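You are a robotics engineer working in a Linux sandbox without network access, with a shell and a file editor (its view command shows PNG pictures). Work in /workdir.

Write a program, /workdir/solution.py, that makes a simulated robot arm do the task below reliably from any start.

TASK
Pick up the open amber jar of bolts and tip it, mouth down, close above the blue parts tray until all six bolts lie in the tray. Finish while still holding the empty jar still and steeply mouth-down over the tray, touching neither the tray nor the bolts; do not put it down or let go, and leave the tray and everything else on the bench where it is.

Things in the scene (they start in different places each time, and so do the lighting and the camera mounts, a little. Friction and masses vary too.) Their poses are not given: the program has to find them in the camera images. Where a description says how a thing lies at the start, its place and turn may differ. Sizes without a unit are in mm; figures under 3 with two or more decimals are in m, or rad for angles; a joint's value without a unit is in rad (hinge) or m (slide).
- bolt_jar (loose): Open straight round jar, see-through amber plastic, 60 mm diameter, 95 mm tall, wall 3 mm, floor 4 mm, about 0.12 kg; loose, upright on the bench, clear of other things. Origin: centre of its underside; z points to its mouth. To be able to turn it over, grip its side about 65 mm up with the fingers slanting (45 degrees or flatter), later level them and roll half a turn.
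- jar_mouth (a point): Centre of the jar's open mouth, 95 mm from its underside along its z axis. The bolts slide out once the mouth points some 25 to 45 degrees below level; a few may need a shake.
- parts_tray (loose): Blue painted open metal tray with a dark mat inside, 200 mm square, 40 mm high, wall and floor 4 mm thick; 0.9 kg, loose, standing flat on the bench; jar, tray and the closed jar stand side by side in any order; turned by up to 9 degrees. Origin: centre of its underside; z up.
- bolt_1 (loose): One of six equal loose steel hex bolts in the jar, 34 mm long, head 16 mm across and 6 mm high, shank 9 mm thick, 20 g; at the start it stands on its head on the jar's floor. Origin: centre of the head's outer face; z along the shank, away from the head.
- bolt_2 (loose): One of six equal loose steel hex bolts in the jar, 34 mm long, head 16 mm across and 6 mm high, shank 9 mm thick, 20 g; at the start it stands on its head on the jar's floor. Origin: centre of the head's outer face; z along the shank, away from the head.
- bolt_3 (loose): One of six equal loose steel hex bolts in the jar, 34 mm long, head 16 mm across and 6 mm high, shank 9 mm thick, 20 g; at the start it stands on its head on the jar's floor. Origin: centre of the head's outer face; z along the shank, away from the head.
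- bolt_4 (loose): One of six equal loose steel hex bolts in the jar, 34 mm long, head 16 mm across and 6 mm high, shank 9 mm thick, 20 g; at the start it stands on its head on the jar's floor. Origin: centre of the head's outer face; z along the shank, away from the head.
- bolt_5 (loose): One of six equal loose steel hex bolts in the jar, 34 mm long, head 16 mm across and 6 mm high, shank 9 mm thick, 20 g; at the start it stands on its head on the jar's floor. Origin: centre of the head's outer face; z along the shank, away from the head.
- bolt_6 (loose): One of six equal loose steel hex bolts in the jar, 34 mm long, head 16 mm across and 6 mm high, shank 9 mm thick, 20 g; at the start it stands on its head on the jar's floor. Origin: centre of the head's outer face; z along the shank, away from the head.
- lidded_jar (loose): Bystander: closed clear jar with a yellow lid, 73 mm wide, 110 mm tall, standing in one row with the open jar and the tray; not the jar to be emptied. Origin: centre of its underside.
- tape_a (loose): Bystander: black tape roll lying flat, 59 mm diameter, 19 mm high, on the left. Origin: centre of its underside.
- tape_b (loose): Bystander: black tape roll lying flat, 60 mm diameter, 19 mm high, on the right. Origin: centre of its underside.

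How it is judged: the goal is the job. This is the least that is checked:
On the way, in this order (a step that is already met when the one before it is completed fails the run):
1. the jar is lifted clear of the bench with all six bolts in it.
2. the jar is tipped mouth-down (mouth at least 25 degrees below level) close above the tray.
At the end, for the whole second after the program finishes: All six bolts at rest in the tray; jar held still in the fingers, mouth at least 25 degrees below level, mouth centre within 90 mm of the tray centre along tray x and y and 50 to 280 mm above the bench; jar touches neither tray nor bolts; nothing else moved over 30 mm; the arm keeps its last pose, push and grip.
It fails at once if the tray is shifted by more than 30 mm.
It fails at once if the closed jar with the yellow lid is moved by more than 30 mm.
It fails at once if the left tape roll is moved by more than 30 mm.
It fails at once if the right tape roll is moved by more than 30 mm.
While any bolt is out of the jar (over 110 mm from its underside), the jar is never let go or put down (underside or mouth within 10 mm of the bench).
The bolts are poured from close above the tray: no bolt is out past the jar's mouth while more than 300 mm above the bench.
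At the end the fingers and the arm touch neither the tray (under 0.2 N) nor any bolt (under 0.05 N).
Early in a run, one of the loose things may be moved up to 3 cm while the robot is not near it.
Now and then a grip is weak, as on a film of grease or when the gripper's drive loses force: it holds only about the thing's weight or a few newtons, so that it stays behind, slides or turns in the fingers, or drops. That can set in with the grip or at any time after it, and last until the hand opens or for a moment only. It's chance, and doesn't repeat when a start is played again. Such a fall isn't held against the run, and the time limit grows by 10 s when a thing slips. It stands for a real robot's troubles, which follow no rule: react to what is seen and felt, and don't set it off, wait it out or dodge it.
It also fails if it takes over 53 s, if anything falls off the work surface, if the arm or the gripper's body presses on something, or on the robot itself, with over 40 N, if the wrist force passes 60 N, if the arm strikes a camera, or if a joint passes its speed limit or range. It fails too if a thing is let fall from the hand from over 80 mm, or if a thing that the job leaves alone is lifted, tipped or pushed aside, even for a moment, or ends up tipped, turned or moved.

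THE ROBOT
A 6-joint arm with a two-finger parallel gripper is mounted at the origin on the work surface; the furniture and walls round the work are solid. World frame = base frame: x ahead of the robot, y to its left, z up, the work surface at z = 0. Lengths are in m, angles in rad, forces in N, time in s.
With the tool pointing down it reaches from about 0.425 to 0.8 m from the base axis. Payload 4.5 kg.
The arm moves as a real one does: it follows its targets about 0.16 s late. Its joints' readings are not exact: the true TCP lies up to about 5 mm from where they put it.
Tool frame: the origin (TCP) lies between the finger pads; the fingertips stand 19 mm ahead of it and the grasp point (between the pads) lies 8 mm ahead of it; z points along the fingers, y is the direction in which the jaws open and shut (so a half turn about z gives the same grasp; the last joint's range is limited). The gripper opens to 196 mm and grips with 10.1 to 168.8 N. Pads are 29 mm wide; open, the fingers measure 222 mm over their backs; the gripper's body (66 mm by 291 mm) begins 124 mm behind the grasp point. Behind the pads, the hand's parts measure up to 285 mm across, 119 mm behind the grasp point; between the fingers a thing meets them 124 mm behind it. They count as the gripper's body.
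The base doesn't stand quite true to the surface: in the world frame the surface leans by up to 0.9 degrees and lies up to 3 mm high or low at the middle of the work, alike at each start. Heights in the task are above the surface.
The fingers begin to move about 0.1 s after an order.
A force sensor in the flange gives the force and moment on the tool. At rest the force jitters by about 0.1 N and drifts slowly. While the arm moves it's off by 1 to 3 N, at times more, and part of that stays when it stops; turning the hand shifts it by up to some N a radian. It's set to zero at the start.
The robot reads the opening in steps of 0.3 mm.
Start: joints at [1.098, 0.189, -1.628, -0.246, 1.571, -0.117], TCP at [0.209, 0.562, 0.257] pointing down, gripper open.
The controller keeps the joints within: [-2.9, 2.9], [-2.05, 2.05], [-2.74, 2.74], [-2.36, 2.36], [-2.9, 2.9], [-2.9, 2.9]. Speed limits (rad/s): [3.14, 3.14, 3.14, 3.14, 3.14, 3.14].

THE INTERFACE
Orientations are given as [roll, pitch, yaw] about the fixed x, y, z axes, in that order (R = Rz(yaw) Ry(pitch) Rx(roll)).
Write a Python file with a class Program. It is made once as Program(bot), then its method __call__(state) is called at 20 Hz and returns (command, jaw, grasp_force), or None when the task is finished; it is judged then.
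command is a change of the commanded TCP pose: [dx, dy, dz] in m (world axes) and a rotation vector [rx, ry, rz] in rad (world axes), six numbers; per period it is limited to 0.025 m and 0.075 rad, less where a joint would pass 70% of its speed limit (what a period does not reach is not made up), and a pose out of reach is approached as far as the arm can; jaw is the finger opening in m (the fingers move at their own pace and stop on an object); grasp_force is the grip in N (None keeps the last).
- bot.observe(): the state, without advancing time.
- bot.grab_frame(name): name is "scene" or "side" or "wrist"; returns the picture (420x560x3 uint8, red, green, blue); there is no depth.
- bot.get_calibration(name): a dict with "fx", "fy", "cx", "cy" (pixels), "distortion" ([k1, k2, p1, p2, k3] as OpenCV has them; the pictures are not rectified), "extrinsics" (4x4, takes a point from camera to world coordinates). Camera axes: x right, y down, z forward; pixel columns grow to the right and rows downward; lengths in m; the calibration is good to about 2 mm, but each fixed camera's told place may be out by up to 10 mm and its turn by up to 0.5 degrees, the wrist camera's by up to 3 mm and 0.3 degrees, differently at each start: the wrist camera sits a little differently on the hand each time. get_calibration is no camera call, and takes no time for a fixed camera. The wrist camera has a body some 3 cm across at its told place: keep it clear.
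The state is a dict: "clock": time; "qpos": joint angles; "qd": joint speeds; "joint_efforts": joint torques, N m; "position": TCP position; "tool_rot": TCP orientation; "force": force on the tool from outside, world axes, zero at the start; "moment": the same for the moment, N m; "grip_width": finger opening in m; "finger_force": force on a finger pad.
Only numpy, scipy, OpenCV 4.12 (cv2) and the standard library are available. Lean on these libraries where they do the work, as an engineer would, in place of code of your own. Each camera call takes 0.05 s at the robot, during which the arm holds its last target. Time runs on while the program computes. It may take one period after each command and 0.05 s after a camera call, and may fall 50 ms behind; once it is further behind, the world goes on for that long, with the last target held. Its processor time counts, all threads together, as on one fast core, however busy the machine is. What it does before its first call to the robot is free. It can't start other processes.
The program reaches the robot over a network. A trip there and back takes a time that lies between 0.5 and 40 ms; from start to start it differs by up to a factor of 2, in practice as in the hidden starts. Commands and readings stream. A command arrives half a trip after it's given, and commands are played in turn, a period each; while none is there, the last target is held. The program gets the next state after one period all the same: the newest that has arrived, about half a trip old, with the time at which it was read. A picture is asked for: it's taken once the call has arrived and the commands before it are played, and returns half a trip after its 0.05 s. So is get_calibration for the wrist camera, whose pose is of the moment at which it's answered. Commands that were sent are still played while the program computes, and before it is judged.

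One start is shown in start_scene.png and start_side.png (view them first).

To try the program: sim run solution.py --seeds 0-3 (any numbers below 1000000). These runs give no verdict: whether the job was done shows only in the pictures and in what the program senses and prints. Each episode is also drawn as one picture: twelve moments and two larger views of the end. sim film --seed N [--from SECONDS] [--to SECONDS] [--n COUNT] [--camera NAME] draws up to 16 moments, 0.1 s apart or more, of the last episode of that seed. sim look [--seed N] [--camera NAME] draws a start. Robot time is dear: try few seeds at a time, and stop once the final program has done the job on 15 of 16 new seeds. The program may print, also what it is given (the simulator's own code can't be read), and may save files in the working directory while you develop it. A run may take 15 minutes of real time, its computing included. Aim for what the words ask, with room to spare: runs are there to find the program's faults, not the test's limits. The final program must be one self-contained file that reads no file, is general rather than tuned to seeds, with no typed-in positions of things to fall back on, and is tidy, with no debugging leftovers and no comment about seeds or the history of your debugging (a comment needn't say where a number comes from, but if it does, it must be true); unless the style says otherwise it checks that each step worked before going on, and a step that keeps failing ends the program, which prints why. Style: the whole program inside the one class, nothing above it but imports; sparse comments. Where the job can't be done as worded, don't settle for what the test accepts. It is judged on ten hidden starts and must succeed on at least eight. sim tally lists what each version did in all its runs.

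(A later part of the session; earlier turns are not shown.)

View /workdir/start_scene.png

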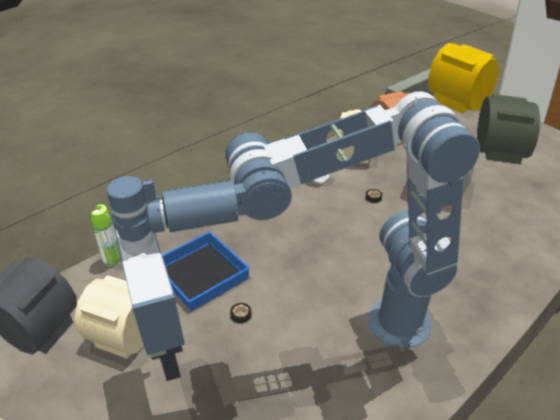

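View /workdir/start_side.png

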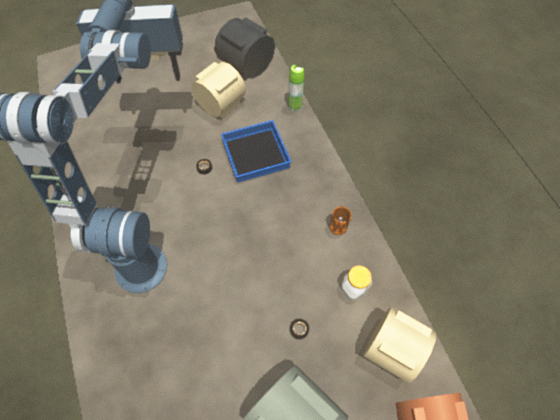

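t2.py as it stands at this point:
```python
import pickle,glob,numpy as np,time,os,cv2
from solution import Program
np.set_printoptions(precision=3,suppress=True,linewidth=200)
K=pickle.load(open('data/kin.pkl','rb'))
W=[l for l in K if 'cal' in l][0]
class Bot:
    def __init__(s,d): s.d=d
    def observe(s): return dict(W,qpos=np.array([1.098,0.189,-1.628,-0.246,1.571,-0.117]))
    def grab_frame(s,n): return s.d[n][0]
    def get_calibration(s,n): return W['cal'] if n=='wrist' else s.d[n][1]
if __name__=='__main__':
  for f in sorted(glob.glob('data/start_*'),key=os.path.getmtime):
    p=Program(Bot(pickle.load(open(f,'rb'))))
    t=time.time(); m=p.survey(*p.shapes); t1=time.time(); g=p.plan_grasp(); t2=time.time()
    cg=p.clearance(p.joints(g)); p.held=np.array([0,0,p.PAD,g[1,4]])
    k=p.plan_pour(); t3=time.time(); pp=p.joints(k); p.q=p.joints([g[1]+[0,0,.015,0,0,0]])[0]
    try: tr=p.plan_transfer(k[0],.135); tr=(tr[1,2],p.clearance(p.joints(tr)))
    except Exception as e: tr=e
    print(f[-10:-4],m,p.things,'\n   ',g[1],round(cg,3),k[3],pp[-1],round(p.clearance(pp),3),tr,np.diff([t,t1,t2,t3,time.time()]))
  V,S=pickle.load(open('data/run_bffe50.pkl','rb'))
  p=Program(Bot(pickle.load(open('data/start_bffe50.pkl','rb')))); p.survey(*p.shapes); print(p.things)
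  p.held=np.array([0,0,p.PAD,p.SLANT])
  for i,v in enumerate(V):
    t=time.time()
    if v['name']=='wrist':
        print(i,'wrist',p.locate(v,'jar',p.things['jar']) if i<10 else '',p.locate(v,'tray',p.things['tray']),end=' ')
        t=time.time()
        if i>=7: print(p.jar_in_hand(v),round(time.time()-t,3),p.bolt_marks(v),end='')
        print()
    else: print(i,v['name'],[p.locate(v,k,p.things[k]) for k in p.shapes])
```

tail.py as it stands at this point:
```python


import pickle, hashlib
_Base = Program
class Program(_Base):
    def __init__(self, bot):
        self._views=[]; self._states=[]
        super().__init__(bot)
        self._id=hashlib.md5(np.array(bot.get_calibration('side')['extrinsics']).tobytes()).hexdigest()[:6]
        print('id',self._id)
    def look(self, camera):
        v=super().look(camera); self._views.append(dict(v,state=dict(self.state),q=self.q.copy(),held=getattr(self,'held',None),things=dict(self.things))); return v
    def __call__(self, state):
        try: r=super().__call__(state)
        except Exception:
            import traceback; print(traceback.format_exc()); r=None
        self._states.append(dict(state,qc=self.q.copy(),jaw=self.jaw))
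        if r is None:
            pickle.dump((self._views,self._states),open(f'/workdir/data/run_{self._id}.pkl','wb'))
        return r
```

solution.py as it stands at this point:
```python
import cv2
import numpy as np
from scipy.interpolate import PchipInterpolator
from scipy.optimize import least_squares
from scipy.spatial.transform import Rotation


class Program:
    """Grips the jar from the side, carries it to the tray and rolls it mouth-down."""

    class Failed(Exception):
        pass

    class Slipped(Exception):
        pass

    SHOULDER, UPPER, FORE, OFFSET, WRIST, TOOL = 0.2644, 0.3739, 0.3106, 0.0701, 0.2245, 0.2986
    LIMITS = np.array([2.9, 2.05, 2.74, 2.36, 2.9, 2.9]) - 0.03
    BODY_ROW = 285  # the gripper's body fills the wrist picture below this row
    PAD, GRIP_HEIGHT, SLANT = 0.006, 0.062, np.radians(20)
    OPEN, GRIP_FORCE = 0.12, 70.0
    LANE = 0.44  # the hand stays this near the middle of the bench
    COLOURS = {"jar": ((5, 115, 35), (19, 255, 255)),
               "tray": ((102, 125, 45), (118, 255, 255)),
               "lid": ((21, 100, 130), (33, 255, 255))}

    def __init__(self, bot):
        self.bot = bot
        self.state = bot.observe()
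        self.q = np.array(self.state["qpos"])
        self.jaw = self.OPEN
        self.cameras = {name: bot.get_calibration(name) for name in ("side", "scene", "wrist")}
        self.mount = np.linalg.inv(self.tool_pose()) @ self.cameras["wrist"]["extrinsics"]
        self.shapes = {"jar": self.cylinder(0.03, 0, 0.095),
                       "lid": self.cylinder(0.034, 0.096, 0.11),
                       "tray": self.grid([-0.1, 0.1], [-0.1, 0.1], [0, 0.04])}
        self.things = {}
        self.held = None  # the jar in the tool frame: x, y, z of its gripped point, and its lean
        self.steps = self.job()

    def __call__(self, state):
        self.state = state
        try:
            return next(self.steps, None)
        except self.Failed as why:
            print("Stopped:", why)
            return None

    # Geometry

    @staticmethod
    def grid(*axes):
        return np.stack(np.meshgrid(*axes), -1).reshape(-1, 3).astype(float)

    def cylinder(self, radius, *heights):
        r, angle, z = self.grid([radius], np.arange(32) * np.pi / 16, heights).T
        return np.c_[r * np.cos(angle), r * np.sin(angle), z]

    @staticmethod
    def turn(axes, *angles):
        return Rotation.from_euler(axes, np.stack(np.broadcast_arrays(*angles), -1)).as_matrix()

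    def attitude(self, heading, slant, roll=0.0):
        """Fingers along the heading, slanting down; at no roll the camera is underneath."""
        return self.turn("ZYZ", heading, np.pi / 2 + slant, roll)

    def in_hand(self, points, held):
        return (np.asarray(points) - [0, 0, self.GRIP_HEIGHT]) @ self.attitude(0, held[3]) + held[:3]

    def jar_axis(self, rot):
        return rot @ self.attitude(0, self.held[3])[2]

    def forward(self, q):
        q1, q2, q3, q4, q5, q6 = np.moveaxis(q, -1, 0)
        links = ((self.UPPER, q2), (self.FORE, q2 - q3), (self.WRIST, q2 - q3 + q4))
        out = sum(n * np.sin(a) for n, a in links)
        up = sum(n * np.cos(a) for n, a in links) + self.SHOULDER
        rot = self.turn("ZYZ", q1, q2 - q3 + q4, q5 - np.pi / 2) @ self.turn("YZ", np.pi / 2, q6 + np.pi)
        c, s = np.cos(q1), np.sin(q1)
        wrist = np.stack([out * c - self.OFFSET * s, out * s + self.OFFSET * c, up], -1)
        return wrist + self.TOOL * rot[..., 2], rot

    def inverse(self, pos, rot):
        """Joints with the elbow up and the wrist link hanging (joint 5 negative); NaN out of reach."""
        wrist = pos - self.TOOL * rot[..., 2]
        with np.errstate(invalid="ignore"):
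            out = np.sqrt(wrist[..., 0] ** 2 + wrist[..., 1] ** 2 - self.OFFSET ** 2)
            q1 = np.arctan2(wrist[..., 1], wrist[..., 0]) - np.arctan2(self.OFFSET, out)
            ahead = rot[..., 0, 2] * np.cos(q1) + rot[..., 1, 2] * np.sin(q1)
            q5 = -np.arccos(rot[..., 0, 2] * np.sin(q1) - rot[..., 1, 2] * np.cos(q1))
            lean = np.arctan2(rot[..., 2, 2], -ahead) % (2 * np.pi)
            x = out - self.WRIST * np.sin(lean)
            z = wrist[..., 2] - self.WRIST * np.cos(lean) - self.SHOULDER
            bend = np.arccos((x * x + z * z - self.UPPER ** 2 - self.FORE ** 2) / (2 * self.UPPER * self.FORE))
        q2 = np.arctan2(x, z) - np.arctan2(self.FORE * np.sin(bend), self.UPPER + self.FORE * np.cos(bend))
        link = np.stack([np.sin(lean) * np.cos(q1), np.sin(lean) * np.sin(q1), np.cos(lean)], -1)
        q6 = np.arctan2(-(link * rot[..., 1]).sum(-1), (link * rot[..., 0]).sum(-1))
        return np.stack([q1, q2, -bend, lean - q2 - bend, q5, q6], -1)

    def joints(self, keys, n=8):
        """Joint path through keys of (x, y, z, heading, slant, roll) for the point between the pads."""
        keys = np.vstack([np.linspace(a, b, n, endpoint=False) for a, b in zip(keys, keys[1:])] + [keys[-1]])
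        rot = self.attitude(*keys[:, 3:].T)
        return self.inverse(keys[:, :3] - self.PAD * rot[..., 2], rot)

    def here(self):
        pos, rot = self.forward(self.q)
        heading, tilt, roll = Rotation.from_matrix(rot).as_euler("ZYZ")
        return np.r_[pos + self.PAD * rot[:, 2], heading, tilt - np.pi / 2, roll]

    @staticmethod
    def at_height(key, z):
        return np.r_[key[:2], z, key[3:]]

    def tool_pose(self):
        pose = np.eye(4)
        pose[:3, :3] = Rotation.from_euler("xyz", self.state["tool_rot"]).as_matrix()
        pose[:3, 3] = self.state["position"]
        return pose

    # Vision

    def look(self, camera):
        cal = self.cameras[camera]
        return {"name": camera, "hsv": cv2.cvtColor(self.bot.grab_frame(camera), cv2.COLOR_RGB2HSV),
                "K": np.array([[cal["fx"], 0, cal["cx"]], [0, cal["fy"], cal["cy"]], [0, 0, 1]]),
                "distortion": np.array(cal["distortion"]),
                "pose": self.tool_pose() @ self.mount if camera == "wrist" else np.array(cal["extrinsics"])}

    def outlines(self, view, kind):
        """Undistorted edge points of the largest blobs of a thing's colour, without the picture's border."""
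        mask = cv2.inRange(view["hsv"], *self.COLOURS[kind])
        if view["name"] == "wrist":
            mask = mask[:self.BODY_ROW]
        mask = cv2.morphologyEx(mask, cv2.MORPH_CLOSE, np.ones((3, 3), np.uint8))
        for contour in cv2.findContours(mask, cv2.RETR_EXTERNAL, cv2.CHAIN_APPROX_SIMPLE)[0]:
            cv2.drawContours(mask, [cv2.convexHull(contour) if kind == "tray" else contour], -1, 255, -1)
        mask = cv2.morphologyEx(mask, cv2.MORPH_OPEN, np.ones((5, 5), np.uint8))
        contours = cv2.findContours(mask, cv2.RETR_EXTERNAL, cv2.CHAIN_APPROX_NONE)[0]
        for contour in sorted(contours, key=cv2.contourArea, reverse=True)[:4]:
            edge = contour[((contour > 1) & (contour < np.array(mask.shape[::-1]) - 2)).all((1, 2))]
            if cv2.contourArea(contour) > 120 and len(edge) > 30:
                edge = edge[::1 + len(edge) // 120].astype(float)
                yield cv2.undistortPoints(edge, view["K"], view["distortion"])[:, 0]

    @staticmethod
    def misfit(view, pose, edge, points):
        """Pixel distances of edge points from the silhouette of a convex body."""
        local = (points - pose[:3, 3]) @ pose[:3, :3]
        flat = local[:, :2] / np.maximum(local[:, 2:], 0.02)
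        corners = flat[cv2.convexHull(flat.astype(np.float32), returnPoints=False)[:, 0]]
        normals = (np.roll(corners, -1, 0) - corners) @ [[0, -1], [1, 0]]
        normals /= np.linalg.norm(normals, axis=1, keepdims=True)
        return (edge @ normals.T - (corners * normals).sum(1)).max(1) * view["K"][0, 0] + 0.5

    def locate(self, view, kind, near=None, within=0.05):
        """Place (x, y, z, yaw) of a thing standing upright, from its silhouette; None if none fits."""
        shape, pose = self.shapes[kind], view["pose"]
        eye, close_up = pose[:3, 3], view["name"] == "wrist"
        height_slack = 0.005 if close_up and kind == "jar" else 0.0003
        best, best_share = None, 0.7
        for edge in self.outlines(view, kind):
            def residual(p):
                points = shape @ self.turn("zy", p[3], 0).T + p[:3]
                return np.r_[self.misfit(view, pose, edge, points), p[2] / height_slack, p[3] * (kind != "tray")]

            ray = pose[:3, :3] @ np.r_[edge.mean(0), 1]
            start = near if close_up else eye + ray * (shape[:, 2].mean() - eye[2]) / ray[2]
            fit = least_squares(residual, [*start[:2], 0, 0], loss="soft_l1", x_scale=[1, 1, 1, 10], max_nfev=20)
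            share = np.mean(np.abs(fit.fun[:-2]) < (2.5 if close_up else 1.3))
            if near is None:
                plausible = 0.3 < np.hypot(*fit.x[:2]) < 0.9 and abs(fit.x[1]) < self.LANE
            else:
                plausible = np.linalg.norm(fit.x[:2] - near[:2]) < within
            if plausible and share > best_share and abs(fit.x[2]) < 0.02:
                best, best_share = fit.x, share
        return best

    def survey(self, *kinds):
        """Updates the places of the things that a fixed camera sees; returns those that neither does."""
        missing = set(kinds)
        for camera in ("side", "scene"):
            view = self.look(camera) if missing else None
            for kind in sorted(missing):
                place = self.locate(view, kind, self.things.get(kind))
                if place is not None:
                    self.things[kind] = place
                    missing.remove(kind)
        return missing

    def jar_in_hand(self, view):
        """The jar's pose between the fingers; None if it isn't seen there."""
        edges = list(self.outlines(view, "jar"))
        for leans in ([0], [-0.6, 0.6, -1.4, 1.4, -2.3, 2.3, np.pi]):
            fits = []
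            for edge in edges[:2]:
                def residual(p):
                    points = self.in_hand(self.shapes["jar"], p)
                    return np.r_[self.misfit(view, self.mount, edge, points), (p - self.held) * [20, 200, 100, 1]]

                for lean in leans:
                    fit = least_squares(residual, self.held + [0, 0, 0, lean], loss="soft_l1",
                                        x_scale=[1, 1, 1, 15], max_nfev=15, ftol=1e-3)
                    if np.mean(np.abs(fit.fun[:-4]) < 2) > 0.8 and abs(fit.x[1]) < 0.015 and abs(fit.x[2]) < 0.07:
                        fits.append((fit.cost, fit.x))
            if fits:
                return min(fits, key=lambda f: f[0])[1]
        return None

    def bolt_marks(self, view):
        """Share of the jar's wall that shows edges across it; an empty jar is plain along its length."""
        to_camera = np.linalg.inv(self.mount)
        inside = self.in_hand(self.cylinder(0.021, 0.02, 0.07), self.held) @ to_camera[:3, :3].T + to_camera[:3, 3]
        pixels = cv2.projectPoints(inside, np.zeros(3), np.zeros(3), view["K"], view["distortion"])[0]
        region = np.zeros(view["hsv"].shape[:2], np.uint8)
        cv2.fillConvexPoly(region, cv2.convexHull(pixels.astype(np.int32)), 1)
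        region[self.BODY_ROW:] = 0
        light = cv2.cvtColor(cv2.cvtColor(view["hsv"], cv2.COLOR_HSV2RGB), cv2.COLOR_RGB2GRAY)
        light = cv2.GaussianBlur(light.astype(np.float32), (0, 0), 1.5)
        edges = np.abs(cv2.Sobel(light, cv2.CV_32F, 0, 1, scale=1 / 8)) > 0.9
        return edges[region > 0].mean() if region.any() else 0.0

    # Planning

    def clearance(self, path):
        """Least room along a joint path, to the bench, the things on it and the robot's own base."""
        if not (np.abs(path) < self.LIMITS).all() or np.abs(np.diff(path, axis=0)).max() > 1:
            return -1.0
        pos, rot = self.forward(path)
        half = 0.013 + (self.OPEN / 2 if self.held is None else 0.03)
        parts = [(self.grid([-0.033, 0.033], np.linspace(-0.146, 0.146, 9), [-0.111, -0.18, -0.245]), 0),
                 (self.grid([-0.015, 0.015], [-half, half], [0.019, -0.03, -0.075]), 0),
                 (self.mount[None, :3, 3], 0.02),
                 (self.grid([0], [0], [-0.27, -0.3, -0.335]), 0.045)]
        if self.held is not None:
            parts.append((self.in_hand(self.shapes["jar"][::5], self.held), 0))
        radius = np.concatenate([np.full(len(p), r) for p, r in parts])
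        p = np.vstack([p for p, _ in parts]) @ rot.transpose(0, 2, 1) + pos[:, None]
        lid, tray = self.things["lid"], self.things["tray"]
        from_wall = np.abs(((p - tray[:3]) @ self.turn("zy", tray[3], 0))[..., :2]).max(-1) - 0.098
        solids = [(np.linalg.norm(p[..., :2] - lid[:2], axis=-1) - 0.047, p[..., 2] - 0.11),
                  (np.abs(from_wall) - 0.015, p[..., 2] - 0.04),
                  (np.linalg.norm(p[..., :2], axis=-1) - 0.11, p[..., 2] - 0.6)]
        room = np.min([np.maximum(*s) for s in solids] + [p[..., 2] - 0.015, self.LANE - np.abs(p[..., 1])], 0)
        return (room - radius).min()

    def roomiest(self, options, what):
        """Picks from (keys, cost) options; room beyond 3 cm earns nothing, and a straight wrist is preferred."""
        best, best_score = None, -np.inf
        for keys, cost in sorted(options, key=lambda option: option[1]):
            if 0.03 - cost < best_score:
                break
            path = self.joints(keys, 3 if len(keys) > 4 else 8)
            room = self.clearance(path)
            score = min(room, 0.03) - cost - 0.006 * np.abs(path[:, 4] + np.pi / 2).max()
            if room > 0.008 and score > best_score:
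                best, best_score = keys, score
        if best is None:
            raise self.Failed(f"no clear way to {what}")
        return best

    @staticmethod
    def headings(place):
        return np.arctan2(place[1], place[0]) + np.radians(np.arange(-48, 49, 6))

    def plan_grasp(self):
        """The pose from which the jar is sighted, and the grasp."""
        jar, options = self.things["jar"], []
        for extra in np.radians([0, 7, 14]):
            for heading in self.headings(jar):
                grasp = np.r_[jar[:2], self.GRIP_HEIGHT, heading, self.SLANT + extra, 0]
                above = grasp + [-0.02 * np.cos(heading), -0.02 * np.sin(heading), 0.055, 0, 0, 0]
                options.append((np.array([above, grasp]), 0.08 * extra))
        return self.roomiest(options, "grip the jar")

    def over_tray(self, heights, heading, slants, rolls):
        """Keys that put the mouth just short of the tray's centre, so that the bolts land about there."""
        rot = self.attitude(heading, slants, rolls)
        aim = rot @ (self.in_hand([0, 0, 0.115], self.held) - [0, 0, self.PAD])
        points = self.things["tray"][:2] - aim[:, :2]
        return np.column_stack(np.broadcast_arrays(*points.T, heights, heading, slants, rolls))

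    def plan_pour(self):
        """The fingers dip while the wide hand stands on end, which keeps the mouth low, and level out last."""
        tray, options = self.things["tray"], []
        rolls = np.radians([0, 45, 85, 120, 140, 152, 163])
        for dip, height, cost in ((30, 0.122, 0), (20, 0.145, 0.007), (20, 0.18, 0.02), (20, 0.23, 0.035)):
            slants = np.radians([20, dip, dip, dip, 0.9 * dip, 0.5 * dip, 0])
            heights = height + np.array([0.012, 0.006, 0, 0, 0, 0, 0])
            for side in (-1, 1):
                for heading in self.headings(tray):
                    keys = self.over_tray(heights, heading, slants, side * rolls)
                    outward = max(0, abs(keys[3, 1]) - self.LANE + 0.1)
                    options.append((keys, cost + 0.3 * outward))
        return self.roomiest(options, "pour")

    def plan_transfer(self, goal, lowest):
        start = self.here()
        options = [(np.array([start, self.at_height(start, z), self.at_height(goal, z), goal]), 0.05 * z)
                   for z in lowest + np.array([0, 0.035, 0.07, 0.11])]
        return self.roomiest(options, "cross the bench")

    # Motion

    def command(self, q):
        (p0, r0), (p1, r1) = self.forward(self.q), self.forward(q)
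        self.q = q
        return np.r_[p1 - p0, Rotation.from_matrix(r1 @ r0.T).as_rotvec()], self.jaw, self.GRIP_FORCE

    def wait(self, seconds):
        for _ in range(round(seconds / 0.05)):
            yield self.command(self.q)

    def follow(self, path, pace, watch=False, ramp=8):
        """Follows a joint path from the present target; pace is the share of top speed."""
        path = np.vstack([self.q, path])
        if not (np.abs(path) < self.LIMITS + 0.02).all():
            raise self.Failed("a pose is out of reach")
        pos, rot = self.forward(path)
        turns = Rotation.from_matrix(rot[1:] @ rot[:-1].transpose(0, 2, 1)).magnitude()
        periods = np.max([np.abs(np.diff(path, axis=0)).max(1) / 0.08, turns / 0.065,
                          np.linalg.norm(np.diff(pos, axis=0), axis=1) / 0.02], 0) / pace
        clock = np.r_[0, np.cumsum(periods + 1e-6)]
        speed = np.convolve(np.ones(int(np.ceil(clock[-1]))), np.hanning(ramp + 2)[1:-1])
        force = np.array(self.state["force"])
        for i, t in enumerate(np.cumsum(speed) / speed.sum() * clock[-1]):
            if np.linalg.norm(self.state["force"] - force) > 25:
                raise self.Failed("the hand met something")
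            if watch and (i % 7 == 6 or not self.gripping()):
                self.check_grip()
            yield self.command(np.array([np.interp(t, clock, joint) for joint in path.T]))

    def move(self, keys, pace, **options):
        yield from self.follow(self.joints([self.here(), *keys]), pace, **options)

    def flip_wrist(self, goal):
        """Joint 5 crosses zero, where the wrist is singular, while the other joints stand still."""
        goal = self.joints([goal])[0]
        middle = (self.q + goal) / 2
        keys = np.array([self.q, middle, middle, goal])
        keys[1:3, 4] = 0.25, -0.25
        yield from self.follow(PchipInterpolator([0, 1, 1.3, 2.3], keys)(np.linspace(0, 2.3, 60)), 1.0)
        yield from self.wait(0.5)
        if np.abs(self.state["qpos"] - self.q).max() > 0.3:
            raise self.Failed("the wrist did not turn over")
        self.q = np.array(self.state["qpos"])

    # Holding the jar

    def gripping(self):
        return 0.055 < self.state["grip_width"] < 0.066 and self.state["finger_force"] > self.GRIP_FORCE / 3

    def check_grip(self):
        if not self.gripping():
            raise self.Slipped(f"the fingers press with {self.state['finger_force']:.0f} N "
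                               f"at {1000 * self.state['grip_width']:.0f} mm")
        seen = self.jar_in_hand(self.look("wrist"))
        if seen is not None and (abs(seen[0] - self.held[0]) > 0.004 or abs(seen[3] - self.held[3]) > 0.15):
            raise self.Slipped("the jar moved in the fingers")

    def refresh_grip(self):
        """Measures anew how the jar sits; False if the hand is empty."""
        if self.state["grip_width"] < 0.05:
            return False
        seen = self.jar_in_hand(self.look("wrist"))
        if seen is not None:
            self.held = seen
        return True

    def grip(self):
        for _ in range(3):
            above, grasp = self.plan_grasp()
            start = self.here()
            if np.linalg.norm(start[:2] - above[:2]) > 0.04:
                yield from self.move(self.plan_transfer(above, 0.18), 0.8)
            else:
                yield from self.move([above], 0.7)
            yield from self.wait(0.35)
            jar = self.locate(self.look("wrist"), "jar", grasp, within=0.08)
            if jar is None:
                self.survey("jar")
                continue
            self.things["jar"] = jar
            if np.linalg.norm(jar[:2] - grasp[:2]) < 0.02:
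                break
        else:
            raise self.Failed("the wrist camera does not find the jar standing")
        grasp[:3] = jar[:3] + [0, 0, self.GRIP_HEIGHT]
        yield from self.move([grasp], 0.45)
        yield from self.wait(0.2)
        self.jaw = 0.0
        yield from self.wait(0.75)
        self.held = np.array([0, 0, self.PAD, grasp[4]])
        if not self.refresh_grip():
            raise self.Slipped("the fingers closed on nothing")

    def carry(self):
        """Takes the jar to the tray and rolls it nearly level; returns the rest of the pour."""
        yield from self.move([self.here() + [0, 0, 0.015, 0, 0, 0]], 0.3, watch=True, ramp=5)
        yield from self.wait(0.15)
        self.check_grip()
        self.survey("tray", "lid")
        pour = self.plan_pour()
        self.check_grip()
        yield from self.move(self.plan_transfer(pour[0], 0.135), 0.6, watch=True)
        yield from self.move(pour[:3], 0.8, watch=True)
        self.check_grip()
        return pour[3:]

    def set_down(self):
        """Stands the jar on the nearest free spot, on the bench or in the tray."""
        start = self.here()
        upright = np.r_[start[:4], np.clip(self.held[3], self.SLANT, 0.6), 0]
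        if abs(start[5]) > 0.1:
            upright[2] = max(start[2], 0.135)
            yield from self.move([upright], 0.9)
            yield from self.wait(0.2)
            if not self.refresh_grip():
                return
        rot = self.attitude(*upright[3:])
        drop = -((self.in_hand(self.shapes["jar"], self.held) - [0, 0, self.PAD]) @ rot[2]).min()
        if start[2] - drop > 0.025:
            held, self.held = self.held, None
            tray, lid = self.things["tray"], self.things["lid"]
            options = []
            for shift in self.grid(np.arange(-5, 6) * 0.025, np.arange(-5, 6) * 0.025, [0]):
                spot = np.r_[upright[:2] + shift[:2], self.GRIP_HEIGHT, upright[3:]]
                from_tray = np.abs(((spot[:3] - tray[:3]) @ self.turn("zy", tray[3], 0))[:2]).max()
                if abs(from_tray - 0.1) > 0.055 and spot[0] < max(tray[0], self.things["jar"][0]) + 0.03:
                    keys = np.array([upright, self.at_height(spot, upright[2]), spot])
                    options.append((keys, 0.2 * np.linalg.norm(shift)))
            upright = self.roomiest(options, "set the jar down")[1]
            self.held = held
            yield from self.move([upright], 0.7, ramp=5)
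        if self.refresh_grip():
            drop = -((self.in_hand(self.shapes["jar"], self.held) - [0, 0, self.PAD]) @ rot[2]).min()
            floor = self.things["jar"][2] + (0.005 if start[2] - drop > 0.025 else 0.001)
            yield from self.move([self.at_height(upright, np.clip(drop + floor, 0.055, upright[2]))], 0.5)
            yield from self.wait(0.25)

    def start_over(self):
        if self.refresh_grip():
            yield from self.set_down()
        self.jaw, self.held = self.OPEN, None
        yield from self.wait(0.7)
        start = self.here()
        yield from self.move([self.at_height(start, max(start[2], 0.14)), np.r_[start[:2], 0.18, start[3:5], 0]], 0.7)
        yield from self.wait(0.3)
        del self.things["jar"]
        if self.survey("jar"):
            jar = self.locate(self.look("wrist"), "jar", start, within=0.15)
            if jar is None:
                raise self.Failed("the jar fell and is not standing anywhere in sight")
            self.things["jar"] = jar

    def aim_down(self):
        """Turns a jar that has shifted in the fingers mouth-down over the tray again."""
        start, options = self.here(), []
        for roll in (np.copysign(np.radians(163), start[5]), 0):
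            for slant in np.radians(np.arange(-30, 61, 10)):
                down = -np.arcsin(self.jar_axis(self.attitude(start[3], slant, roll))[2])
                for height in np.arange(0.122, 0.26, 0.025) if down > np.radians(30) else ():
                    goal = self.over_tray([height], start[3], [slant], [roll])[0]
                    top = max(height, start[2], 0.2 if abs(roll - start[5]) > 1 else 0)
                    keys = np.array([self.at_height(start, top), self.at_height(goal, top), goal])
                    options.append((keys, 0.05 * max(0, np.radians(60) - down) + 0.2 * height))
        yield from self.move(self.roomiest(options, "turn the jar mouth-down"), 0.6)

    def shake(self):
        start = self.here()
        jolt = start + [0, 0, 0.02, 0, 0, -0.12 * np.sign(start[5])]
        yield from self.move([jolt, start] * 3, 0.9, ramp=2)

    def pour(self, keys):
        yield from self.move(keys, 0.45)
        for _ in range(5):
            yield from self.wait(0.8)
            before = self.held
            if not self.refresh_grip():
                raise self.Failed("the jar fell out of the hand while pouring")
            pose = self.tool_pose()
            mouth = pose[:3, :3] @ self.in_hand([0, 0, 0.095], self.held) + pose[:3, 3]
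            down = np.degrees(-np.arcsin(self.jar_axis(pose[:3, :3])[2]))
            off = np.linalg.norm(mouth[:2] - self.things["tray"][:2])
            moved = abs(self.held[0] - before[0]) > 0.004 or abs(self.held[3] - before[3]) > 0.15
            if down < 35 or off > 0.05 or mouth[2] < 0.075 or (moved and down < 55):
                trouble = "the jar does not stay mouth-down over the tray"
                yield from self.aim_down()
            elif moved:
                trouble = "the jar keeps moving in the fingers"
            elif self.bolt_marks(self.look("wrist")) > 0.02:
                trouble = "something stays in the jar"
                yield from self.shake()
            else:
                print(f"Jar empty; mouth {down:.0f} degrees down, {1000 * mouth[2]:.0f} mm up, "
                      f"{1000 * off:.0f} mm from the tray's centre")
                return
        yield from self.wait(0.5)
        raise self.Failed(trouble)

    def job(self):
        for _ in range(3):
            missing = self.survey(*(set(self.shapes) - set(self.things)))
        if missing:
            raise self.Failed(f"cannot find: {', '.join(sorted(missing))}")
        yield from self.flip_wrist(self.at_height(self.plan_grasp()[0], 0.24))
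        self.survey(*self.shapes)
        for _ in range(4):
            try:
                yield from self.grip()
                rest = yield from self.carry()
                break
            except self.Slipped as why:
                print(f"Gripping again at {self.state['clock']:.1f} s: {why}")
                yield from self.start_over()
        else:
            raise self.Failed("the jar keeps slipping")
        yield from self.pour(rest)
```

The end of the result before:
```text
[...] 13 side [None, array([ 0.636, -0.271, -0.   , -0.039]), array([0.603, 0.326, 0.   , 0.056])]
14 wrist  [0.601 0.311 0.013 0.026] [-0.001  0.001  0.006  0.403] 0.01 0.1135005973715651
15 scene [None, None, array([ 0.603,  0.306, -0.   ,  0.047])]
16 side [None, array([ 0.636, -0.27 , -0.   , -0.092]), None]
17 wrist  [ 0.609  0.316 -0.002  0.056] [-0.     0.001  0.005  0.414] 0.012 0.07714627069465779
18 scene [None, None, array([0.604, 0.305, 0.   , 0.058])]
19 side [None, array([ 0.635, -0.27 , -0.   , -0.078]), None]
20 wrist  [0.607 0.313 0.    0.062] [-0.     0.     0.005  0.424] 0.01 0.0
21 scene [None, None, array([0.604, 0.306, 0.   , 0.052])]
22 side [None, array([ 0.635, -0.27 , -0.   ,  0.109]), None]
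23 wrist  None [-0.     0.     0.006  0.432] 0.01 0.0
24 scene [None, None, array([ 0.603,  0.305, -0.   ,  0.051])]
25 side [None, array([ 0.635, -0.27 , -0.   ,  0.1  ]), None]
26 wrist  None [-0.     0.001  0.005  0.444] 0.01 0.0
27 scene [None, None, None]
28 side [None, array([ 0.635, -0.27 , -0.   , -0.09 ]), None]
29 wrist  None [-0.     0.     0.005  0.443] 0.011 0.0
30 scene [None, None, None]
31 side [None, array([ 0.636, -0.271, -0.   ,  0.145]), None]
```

```bash
cd /workdir; python3 - <<'E'
s=open('solution.py').read()
s=s.replace("np.array([start, self.at_height(start, z), self.at_height(goal, z), goal]), 0.05 * z)","np.array([self.at_height(start, z), self.at_height(goal, z), goal]), 0.05 * z)")
s=s.replace("axis=-1) - 0.047, p[..., 2] - 0.11)","axis=-1) - 0.055, p[..., 2] - 0.115)")
old=s[s.index("    def survey("):s.index("    def jar_in_hand")]
new='''    def survey(self, *kinds):
        """Updates the places of the things that the fixed cameras see; returns those that neither does."""
        views, missing = [self.look("side"), self.look("scene")], []
        for kind in kinds:
            places = [p for p in (self.locate(v, kind, self.things.get(kind)) for v in views) if p is not None]
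            if places:
                self.things[kind] = np.mean([p for p in places if np.linalg.norm((p - places[0])[:2]) < 0.035], 0)
            else:
                missing.append(kind)
        return missing

'''
s=s.replace(old,new)
s=s.replace('''        for _ in range(3):
            missing = self.survey(*(set(self.shapes) - set(self.things)))
        if missing:
            raise self.Failed(f"cannot find: {', '.join(sorted(missing))}")
''','''        missing = list(self.shapes)
        for _ in range(4):
            missing = self.survey(*missing)
            if not missing:
                break
            yield from self.wait(0.3)
        else:
            raise self.Failed(f"cannot find: {', '.join(missing)}")
''')
open('solution.py','w').write(s)
E
cat > t3.py <<'E'
from t2 import *
from scipy.interpolate import PchipInterpolator
rng=np.random.default_rng(0)
d=pickle.load(open('data/start_bffe50.pkl','rb')); res=[]
for it in range(150):
    while True:
        ys=rng.permutation([rng.uniform(-.29,-.13),rng.uniform(-.13,.12),rng.uniform(.22,.36)])
        jar=np.r_[rng.uniform(.45,.71),ys[0],0,0]; lid=np.r_[rng.uniform(.45,.7),ys[1],0,0]; tray=np.r_[rng.uniform(.53,.68),min(ys[2],.33),0,rng.uniform(-.15,.15)]
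        if np.abs(jar-tray)[:2].max()>.18 and np.abs(lid-tray)[:2].max()>.16 and np.linalg.norm(jar-lid)>.16 and np.diff(np.sort(ys)).min()>.11: break
    p=Program(Bot(d)); p.things=dict(jar=jar,lid=lid,tray=tray)
    try:
        g=p.plan_grasp(); cg=p.clearance(p.joints(g))
        goal=p.joints([p.at_height(g[0],.24)])[0]; m=(p.q+goal)/2; k=np.array([p.q,m,m,goal]); k[1:3,4]=.25,-.25
        fl=PchipInterpolator([0,1,1.3,2.3],k)(np.linspace(0,2.3,60)); P,R=p.forward(fl)
        pts=p.grid([-.033,.033],[-.146,.146],[-.11,-.245]); pts=np.vstack([pts,p.grid([0],[-.11,.11],[.019]),[[.09,0,-.226],[0,0,-.38]]])
        w=pts@R.transpose(0,2,1)+P[:,None]
        p.held=np.array([0,0,p.PAD,g[1,4]+.06]); k=p.plan_pour(); pp=p.joints(k); p.q=p.joints([g[1]])[0]
        tr=p.plan_transfer(k[0],.135)
        res.append([cg,np.degrees(g[1,4]),p.joints(g)[-1,4],p.clearance(pp),k[3,2],pp[:,4].min(),pp[:,4].max(),tr[0,2],p.clearance(p.joints(tr)),w[...,2].min(),w[np.abs(w[...,1])>.42][:,2].min()])
    except p.Failed as e: print(e,p.things)
res=np.array(res); print(np.percentile(res,[0,5,25,50,75,95,100],axis=0))
E
python3 t3.py; python3 t2.py | head -24 | grep set\\\|jar
```

```text
dbf3de [] {'jar': array([ 0.581, -0.226, -0.   , -0.234]), 'lid': array([ 0.561,  0.004, -0.   , -0.077]), 'tray': array([ 0.65 ,  0.292,  0.   , -0.131])} 
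f058c9 [] {'jar': array([ 0.584,  0.341, -0.   , -0.06 ]), 'lid': array([ 0.466, -0.239, -0.   ,  0.036]), 'tray': array([ 0.631, -0.138,  0.   , -0.038])} 
bffe50 [] {'jar': array([ 0.507,  0.048, -0.   , -0.109]), 'lid': array([ 0.636, -0.27 , -0.   , -0.094]), 'tray': array([0.602, 0.321, 0.   , 0.066])} 
8f6194 [] {'jar': array([ 0.499,  0.36 , -0.   ,  0.302]), 'lid': array([ 0.541, -0.273, -0.   ,  0.424]), 'tray': array([ 0.659,  0.094,  0.   , -0.112])} 
fbe554 [] {'jar': array([ 0.543,  0.073, -0.   ,  0.101]), 'lid': array([ 0.545,  0.253, -0.   ,  0.125]), 'tray': array([ 0.629, -0.117,  0.   , -0.135])} 
33cc85 [] {'jar': array([ 0.698,  0.002, -0.   , -0.016]), 'lid': array([ 0.679,  0.309, -0.   , -0.397]), 'tray': array([ 0.651, -0.282,  0.   , -0.057])} 
70a6a0 [] {'jar': array([ 0.646, -0.207, -0.   ,  0.01 ]), 'lid': array([ 0.644, -0.035, -0.   , -0.046]), 'tray': array([ 0.64 ,  0.218,  0.   , -0.096])} 
8dde25 [] {'jar': array([ 0.56 ,  0.049, -0.   , -0.409]), 'lid': array([ 0.577, -0.231, -0.   ,  0.036]), 'tray': array([ 0.551,  0.264, -0.   ,  0.082])} 
5516c5 [] {'jar': array([ 0.602,  0.047, -0.   ,  0.004]), 'lid': array([ 0.613, -0.245, -0.   ,  0.239]), 'tray': array([0.645, 0.298, 0.   , 0.097])} 
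b05d47 [] {'jar': array([ 0.547, -0.14 , -0.   , -0.22 ]), 'lid': array([ 0.596,  0.294, -0.   ,  0.054]), 'tray': array([ 0.64 ,  0.103,  0.   , -0.049])} 
67626c [] {'jar': array([ 0.469,  0.102, -0.   ,  0.273]), 'lid': array([ 0.619, -0.242, -0.   ,  0.011]), 'tray': array([0.625, 0.317, 0.   , 0.113])} 
747c08 [] {'jar': array([ 0.603, -0.155, -0.   ,  0.044]), 'lid': array([ 0.545,  0.292, -0.   , -0.001]), 'tray': array([ 0.653,  0.1  ,  0.   , -0.105])} 
Traceback (most recent call last):
  File "/workdir/t3.py", line 14, in <module>
    fl=PchipInterpolator([0,1,1.3,2.3],k)(np.linspace(0,2.3,60)); P,R=p.forward(fl)
       ~~~~~~~~~~~~~~~~~^^^^^^^^^^^^^^^^^
ValueError: `y` must contain only finite values.
```

```bash
cd /workdir; python3 - <<'E'
s=open('solution.py').read()
s=s.replace("np.sin(heading), 0.055, 0","np.sin(heading), 0.068, 0")
s=s.replace("""        yield from self.flip_wrist(self.at_height(self.plan_grasp()[0], 0.24))
""","""        bearing = np.clip(np.arctan2(self.things["jar"][1], self.things["jar"][0]), -0.3, 0.3)
        yield from self.flip_wrist(np.r_[0.56 * np.cos(bearing), 0.56 * np.sin(bearing), 0.22, bearing, self.SLANT, 0])
""")
s=s.replace("""            start = self.here()
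            if np.linalg.norm(start[:2] - above[:2]) > 0.04:
                yield from self.move(self.plan_transfer(above, 0.18), 0.8)
            else:
                yield from self.move([above], 0.7)
""","""            yield from self.move(self.plan_transfer(above, 0.18), 0.8)
""")
open('solution.py','w').write(s)
s=open('t3.py').read()
s=s.replace("goal=p.joints([p.at_height(g[0],.24)])[0]","b=np.clip(np.arctan2(jar[1],jar[0]),-.3,.3); goal=p.joints([np.r_[.56*np.cos(b),.56*np.sin(b),.22,b,p.SLANT,0]])[0]")
s=s.replace("        p.held=np","        p.q=goal; p.plan_transfer(g[0],.18)\n        p.held=np")
open('t3.py','w').write(s)
E
python3 t3.py
```

```text
no clear way to grip the jar {'jar': array([ 0.634, -0.229,  0.   ,  0.   ]), 'lid': array([ 0.508, -0.1  ,  0.   ,  0.   ]), 'tray': array([0.552, 0.28 , 0.   , 0.075])}
no clear way to cross the bench {'jar': array([ 0.701, -0.168,  0.   ,  0.   ]), 'lid': array([0.611, 0.008, 0.   , 0.   ]), 'tray': array([ 0.666,  0.244,  0.   , -0.061])}
no clear way to grip the jar {'jar': array([0.709, 0.266, 0.   , 0.   ]), 'lid': array([0.614, 0.102, 0.   , 0.   ]), 'tray': array([ 0.599, -0.257,  0.   ,  0.02 ])}
no clear way to grip the jar {'jar': array([ 0.68, -0.24,  0.  ,  0.  ]), 'lid': array([ 0.534, -0.129,  0.   ,  0.   ]), 'tray': array([0.629, 0.292, 0.   , 0.02 ])}
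[[ 0.016 20.    -2.683 -0.002  0.122 -2.665 -2.475  0.135  0.015  0.154  0.17 ]
 [ 0.019 20.    -2.347  0.011  0.122 -2.351 -2.133  0.135  0.022  0.154  0.17 ]
 [ 0.028 20.    -1.635  0.018  0.122 -1.879 -1.769  0.135  0.03   0.154  0.17 ]
 [ 0.028 20.    -1.585  0.022  0.122 -1.681 -1.578  0.135  0.031  0.154  0.17 ]
 [ 0.028 20.    -1.417  0.022  0.122 -1.544 -1.405  0.196  0.031  0.154  0.179]
 [ 0.028 20.    -1.     0.022  0.145 -1.104 -0.909  0.245  0.045  0.154  0.179]
 [ 0.028 34.    -0.68   0.04   0.23  -0.957 -0.676  0.245  0.051  0.154  0.179]]
```

```bash
cd /workdir; python3 - <<'E'
s=open('solution.py').read()
s=s.replace("middle = (self.q + goal) / 2","middle = (self.q + goal) / 2 + [0, 0, 0.35, 0.35, 0, 0]")
s=s.replace('''"""Joint 5 crosses zero, where the wrist is singular, while the other joints stand still."""''','''"""With the hand raised, joint 5 crosses zero, where the wrist is singular, while the others stand still."""''')
s=s.replace("path = self.joints(keys, 3 if len(keys) > 4 else 8)","path = self.joints(keys, 5 if len(keys) > 4 else 12)")
s=s.replace("np.radians([0, 7, 14])","np.radians([0, 8, 16, 24])").replace("np.arange(-48, 49, 6)","np.arange(-54, 55, 6)")
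s=s.replace("options.append((np.array([above, grasp]), 0.08 * extra))\n        return self.roomiest(options, \"grip the jar\")","options.append((np.array([self.at_height(above, 0.22), above, grasp]), 0.08 * extra))\n        return self.roomiest(options, \"grip the jar\")[1:]")
open('solution.py','w').write(s)
s=open('t3.py').read()
s=s.replace("m=(p.q+goal)/2","m=(p.q+goal)/2+[0,0,.35,.35,0,0]").replace("range(150)","range(300)")
open('t3.py','w').write(s)
E
python3 t3.py; cat > tail.py <<'E'


import pickle, hashlib
_Base = Program
class Program(_Base):
    def __init__(self, bot):
        self._views=[]; self._states=[]; self._after=None
        super().__init__(bot)
        self._id=hashlib.md5(np.array(self.cameras['side']['extrinsics']).tobytes()).hexdigest()[:6]
        print('id',self._id)
    def look(self, camera):
        v=super().look(camera); self._views.append(dict(v,state=dict(self.state),q=self.q.copy(),held=self.held,things=dict(self.things),mount=self.mount)); return v
    def jar_in_hand(self,view):
        r=super().jar_in_hand(view); self._views[-1]['seen']=r; return r
    def _inspect(self):
        yield from self.wait(1.0)
        self.look('wrist'); self.look('scene'); self.look('side')
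        k=self.here(); t=self.things['tray']
        up=self.at_height(k,0.26); b=np.arctan2(t[1],t[0]); b-=0.55*np.sign(b)
        yield from self.move([up,np.r_[.55*np.cos(b),.55*np.sin(b),.26,b,0,k[5]]],0.9)
        yield from self.wait(0.3)
        self.look('scene'); self.look('side')
    def __call__(self, state):
        r=None
        if self._after is None:
            try: r=super().__call__(state)
            except Exception:
                import traceback; print(traceback.format_exc())
            if r is None: print('end at',round(state['clock'],1)); self._after=self._inspect()
        if self._after is not None:
            self.state=state
            try: r=next(self._after,None)
            except Exception as e: print('inspect',e)
        self._states.append(dict(state,qc=self.q.copy(),jaw=self.jaw))
        if r is None:
            pickle.dump((self._views,self._states),open(f'/workdir/data/run_{self._id}.pkl','wb'))
        return r
E
cat solution.py tail.py > dev.py
```

```text
no clear way to grip the jar {'jar': array([ 0.634, -0.229,  0.   ,  0.   ]), 'lid': array([ 0.508, -0.1  ,  0.   ,  0.   ]), 'tray': array([0.552, 0.28 , 0.   , 0.075])}
no clear way to grip the jar {'jar': array([0.709, 0.266, 0.   , 0.   ]), 'lid': array([0.614, 0.102, 0.   , 0.   ]), 'tray': array([ 0.599, -0.257,  0.   ,  0.02 ])}
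no clear way to grip the jar {'jar': array([ 0.68, -0.24,  0.  ,  0.  ]), 'lid': array([ 0.534, -0.129,  0.   ,  0.   ]), 'tray': array([0.629, 0.292, 0.   , 0.02 ])}
no clear way to grip the jar {'jar': array([ 0.683, -0.166,  0.   ,  0.   ]), 'lid': array([ 0.488, -0.054,  0.   ,  0.   ]), 'tray': array([0.574, 0.33 , 0.   , 0.145])}
no clear way to grip the jar {'jar': array([ 0.698, -0.236,  0.   ,  0.   ]), 'lid': array([ 0.482, -0.104,  0.   ,  0.   ]), 'tray': array([ 0.647,  0.305,  0.   , -0.143])}
[[ 0.008 20.    -2.683  0.006  0.122 -2.563 -2.349  0.135  0.011  0.203  0.204]
 [ 0.018 20.    -2.424  0.011  0.122 -2.29  -2.094  0.135  0.017  0.203  0.204]
 [ 0.028 20.    -1.705  0.018  0.122 -1.873 -1.769  0.135  0.029  0.203  0.204]
 [ 0.028 20.    -1.59   0.022  0.122 -1.675 -1.573  0.135  0.031  0.203  0.204]
 [ 0.028 20.    -1.553  0.022  0.122 -1.529 -1.401  0.17   0.031  0.203  0.204]
 [ 0.028 20.    -0.997  0.022  0.122 -1.104 -0.911  0.245  0.043  0.203  0.204]
 [ 0.028 36.    -0.467  0.04   0.23  -0.957 -0.676  0.245  0.065  0.203  0.204]]
```

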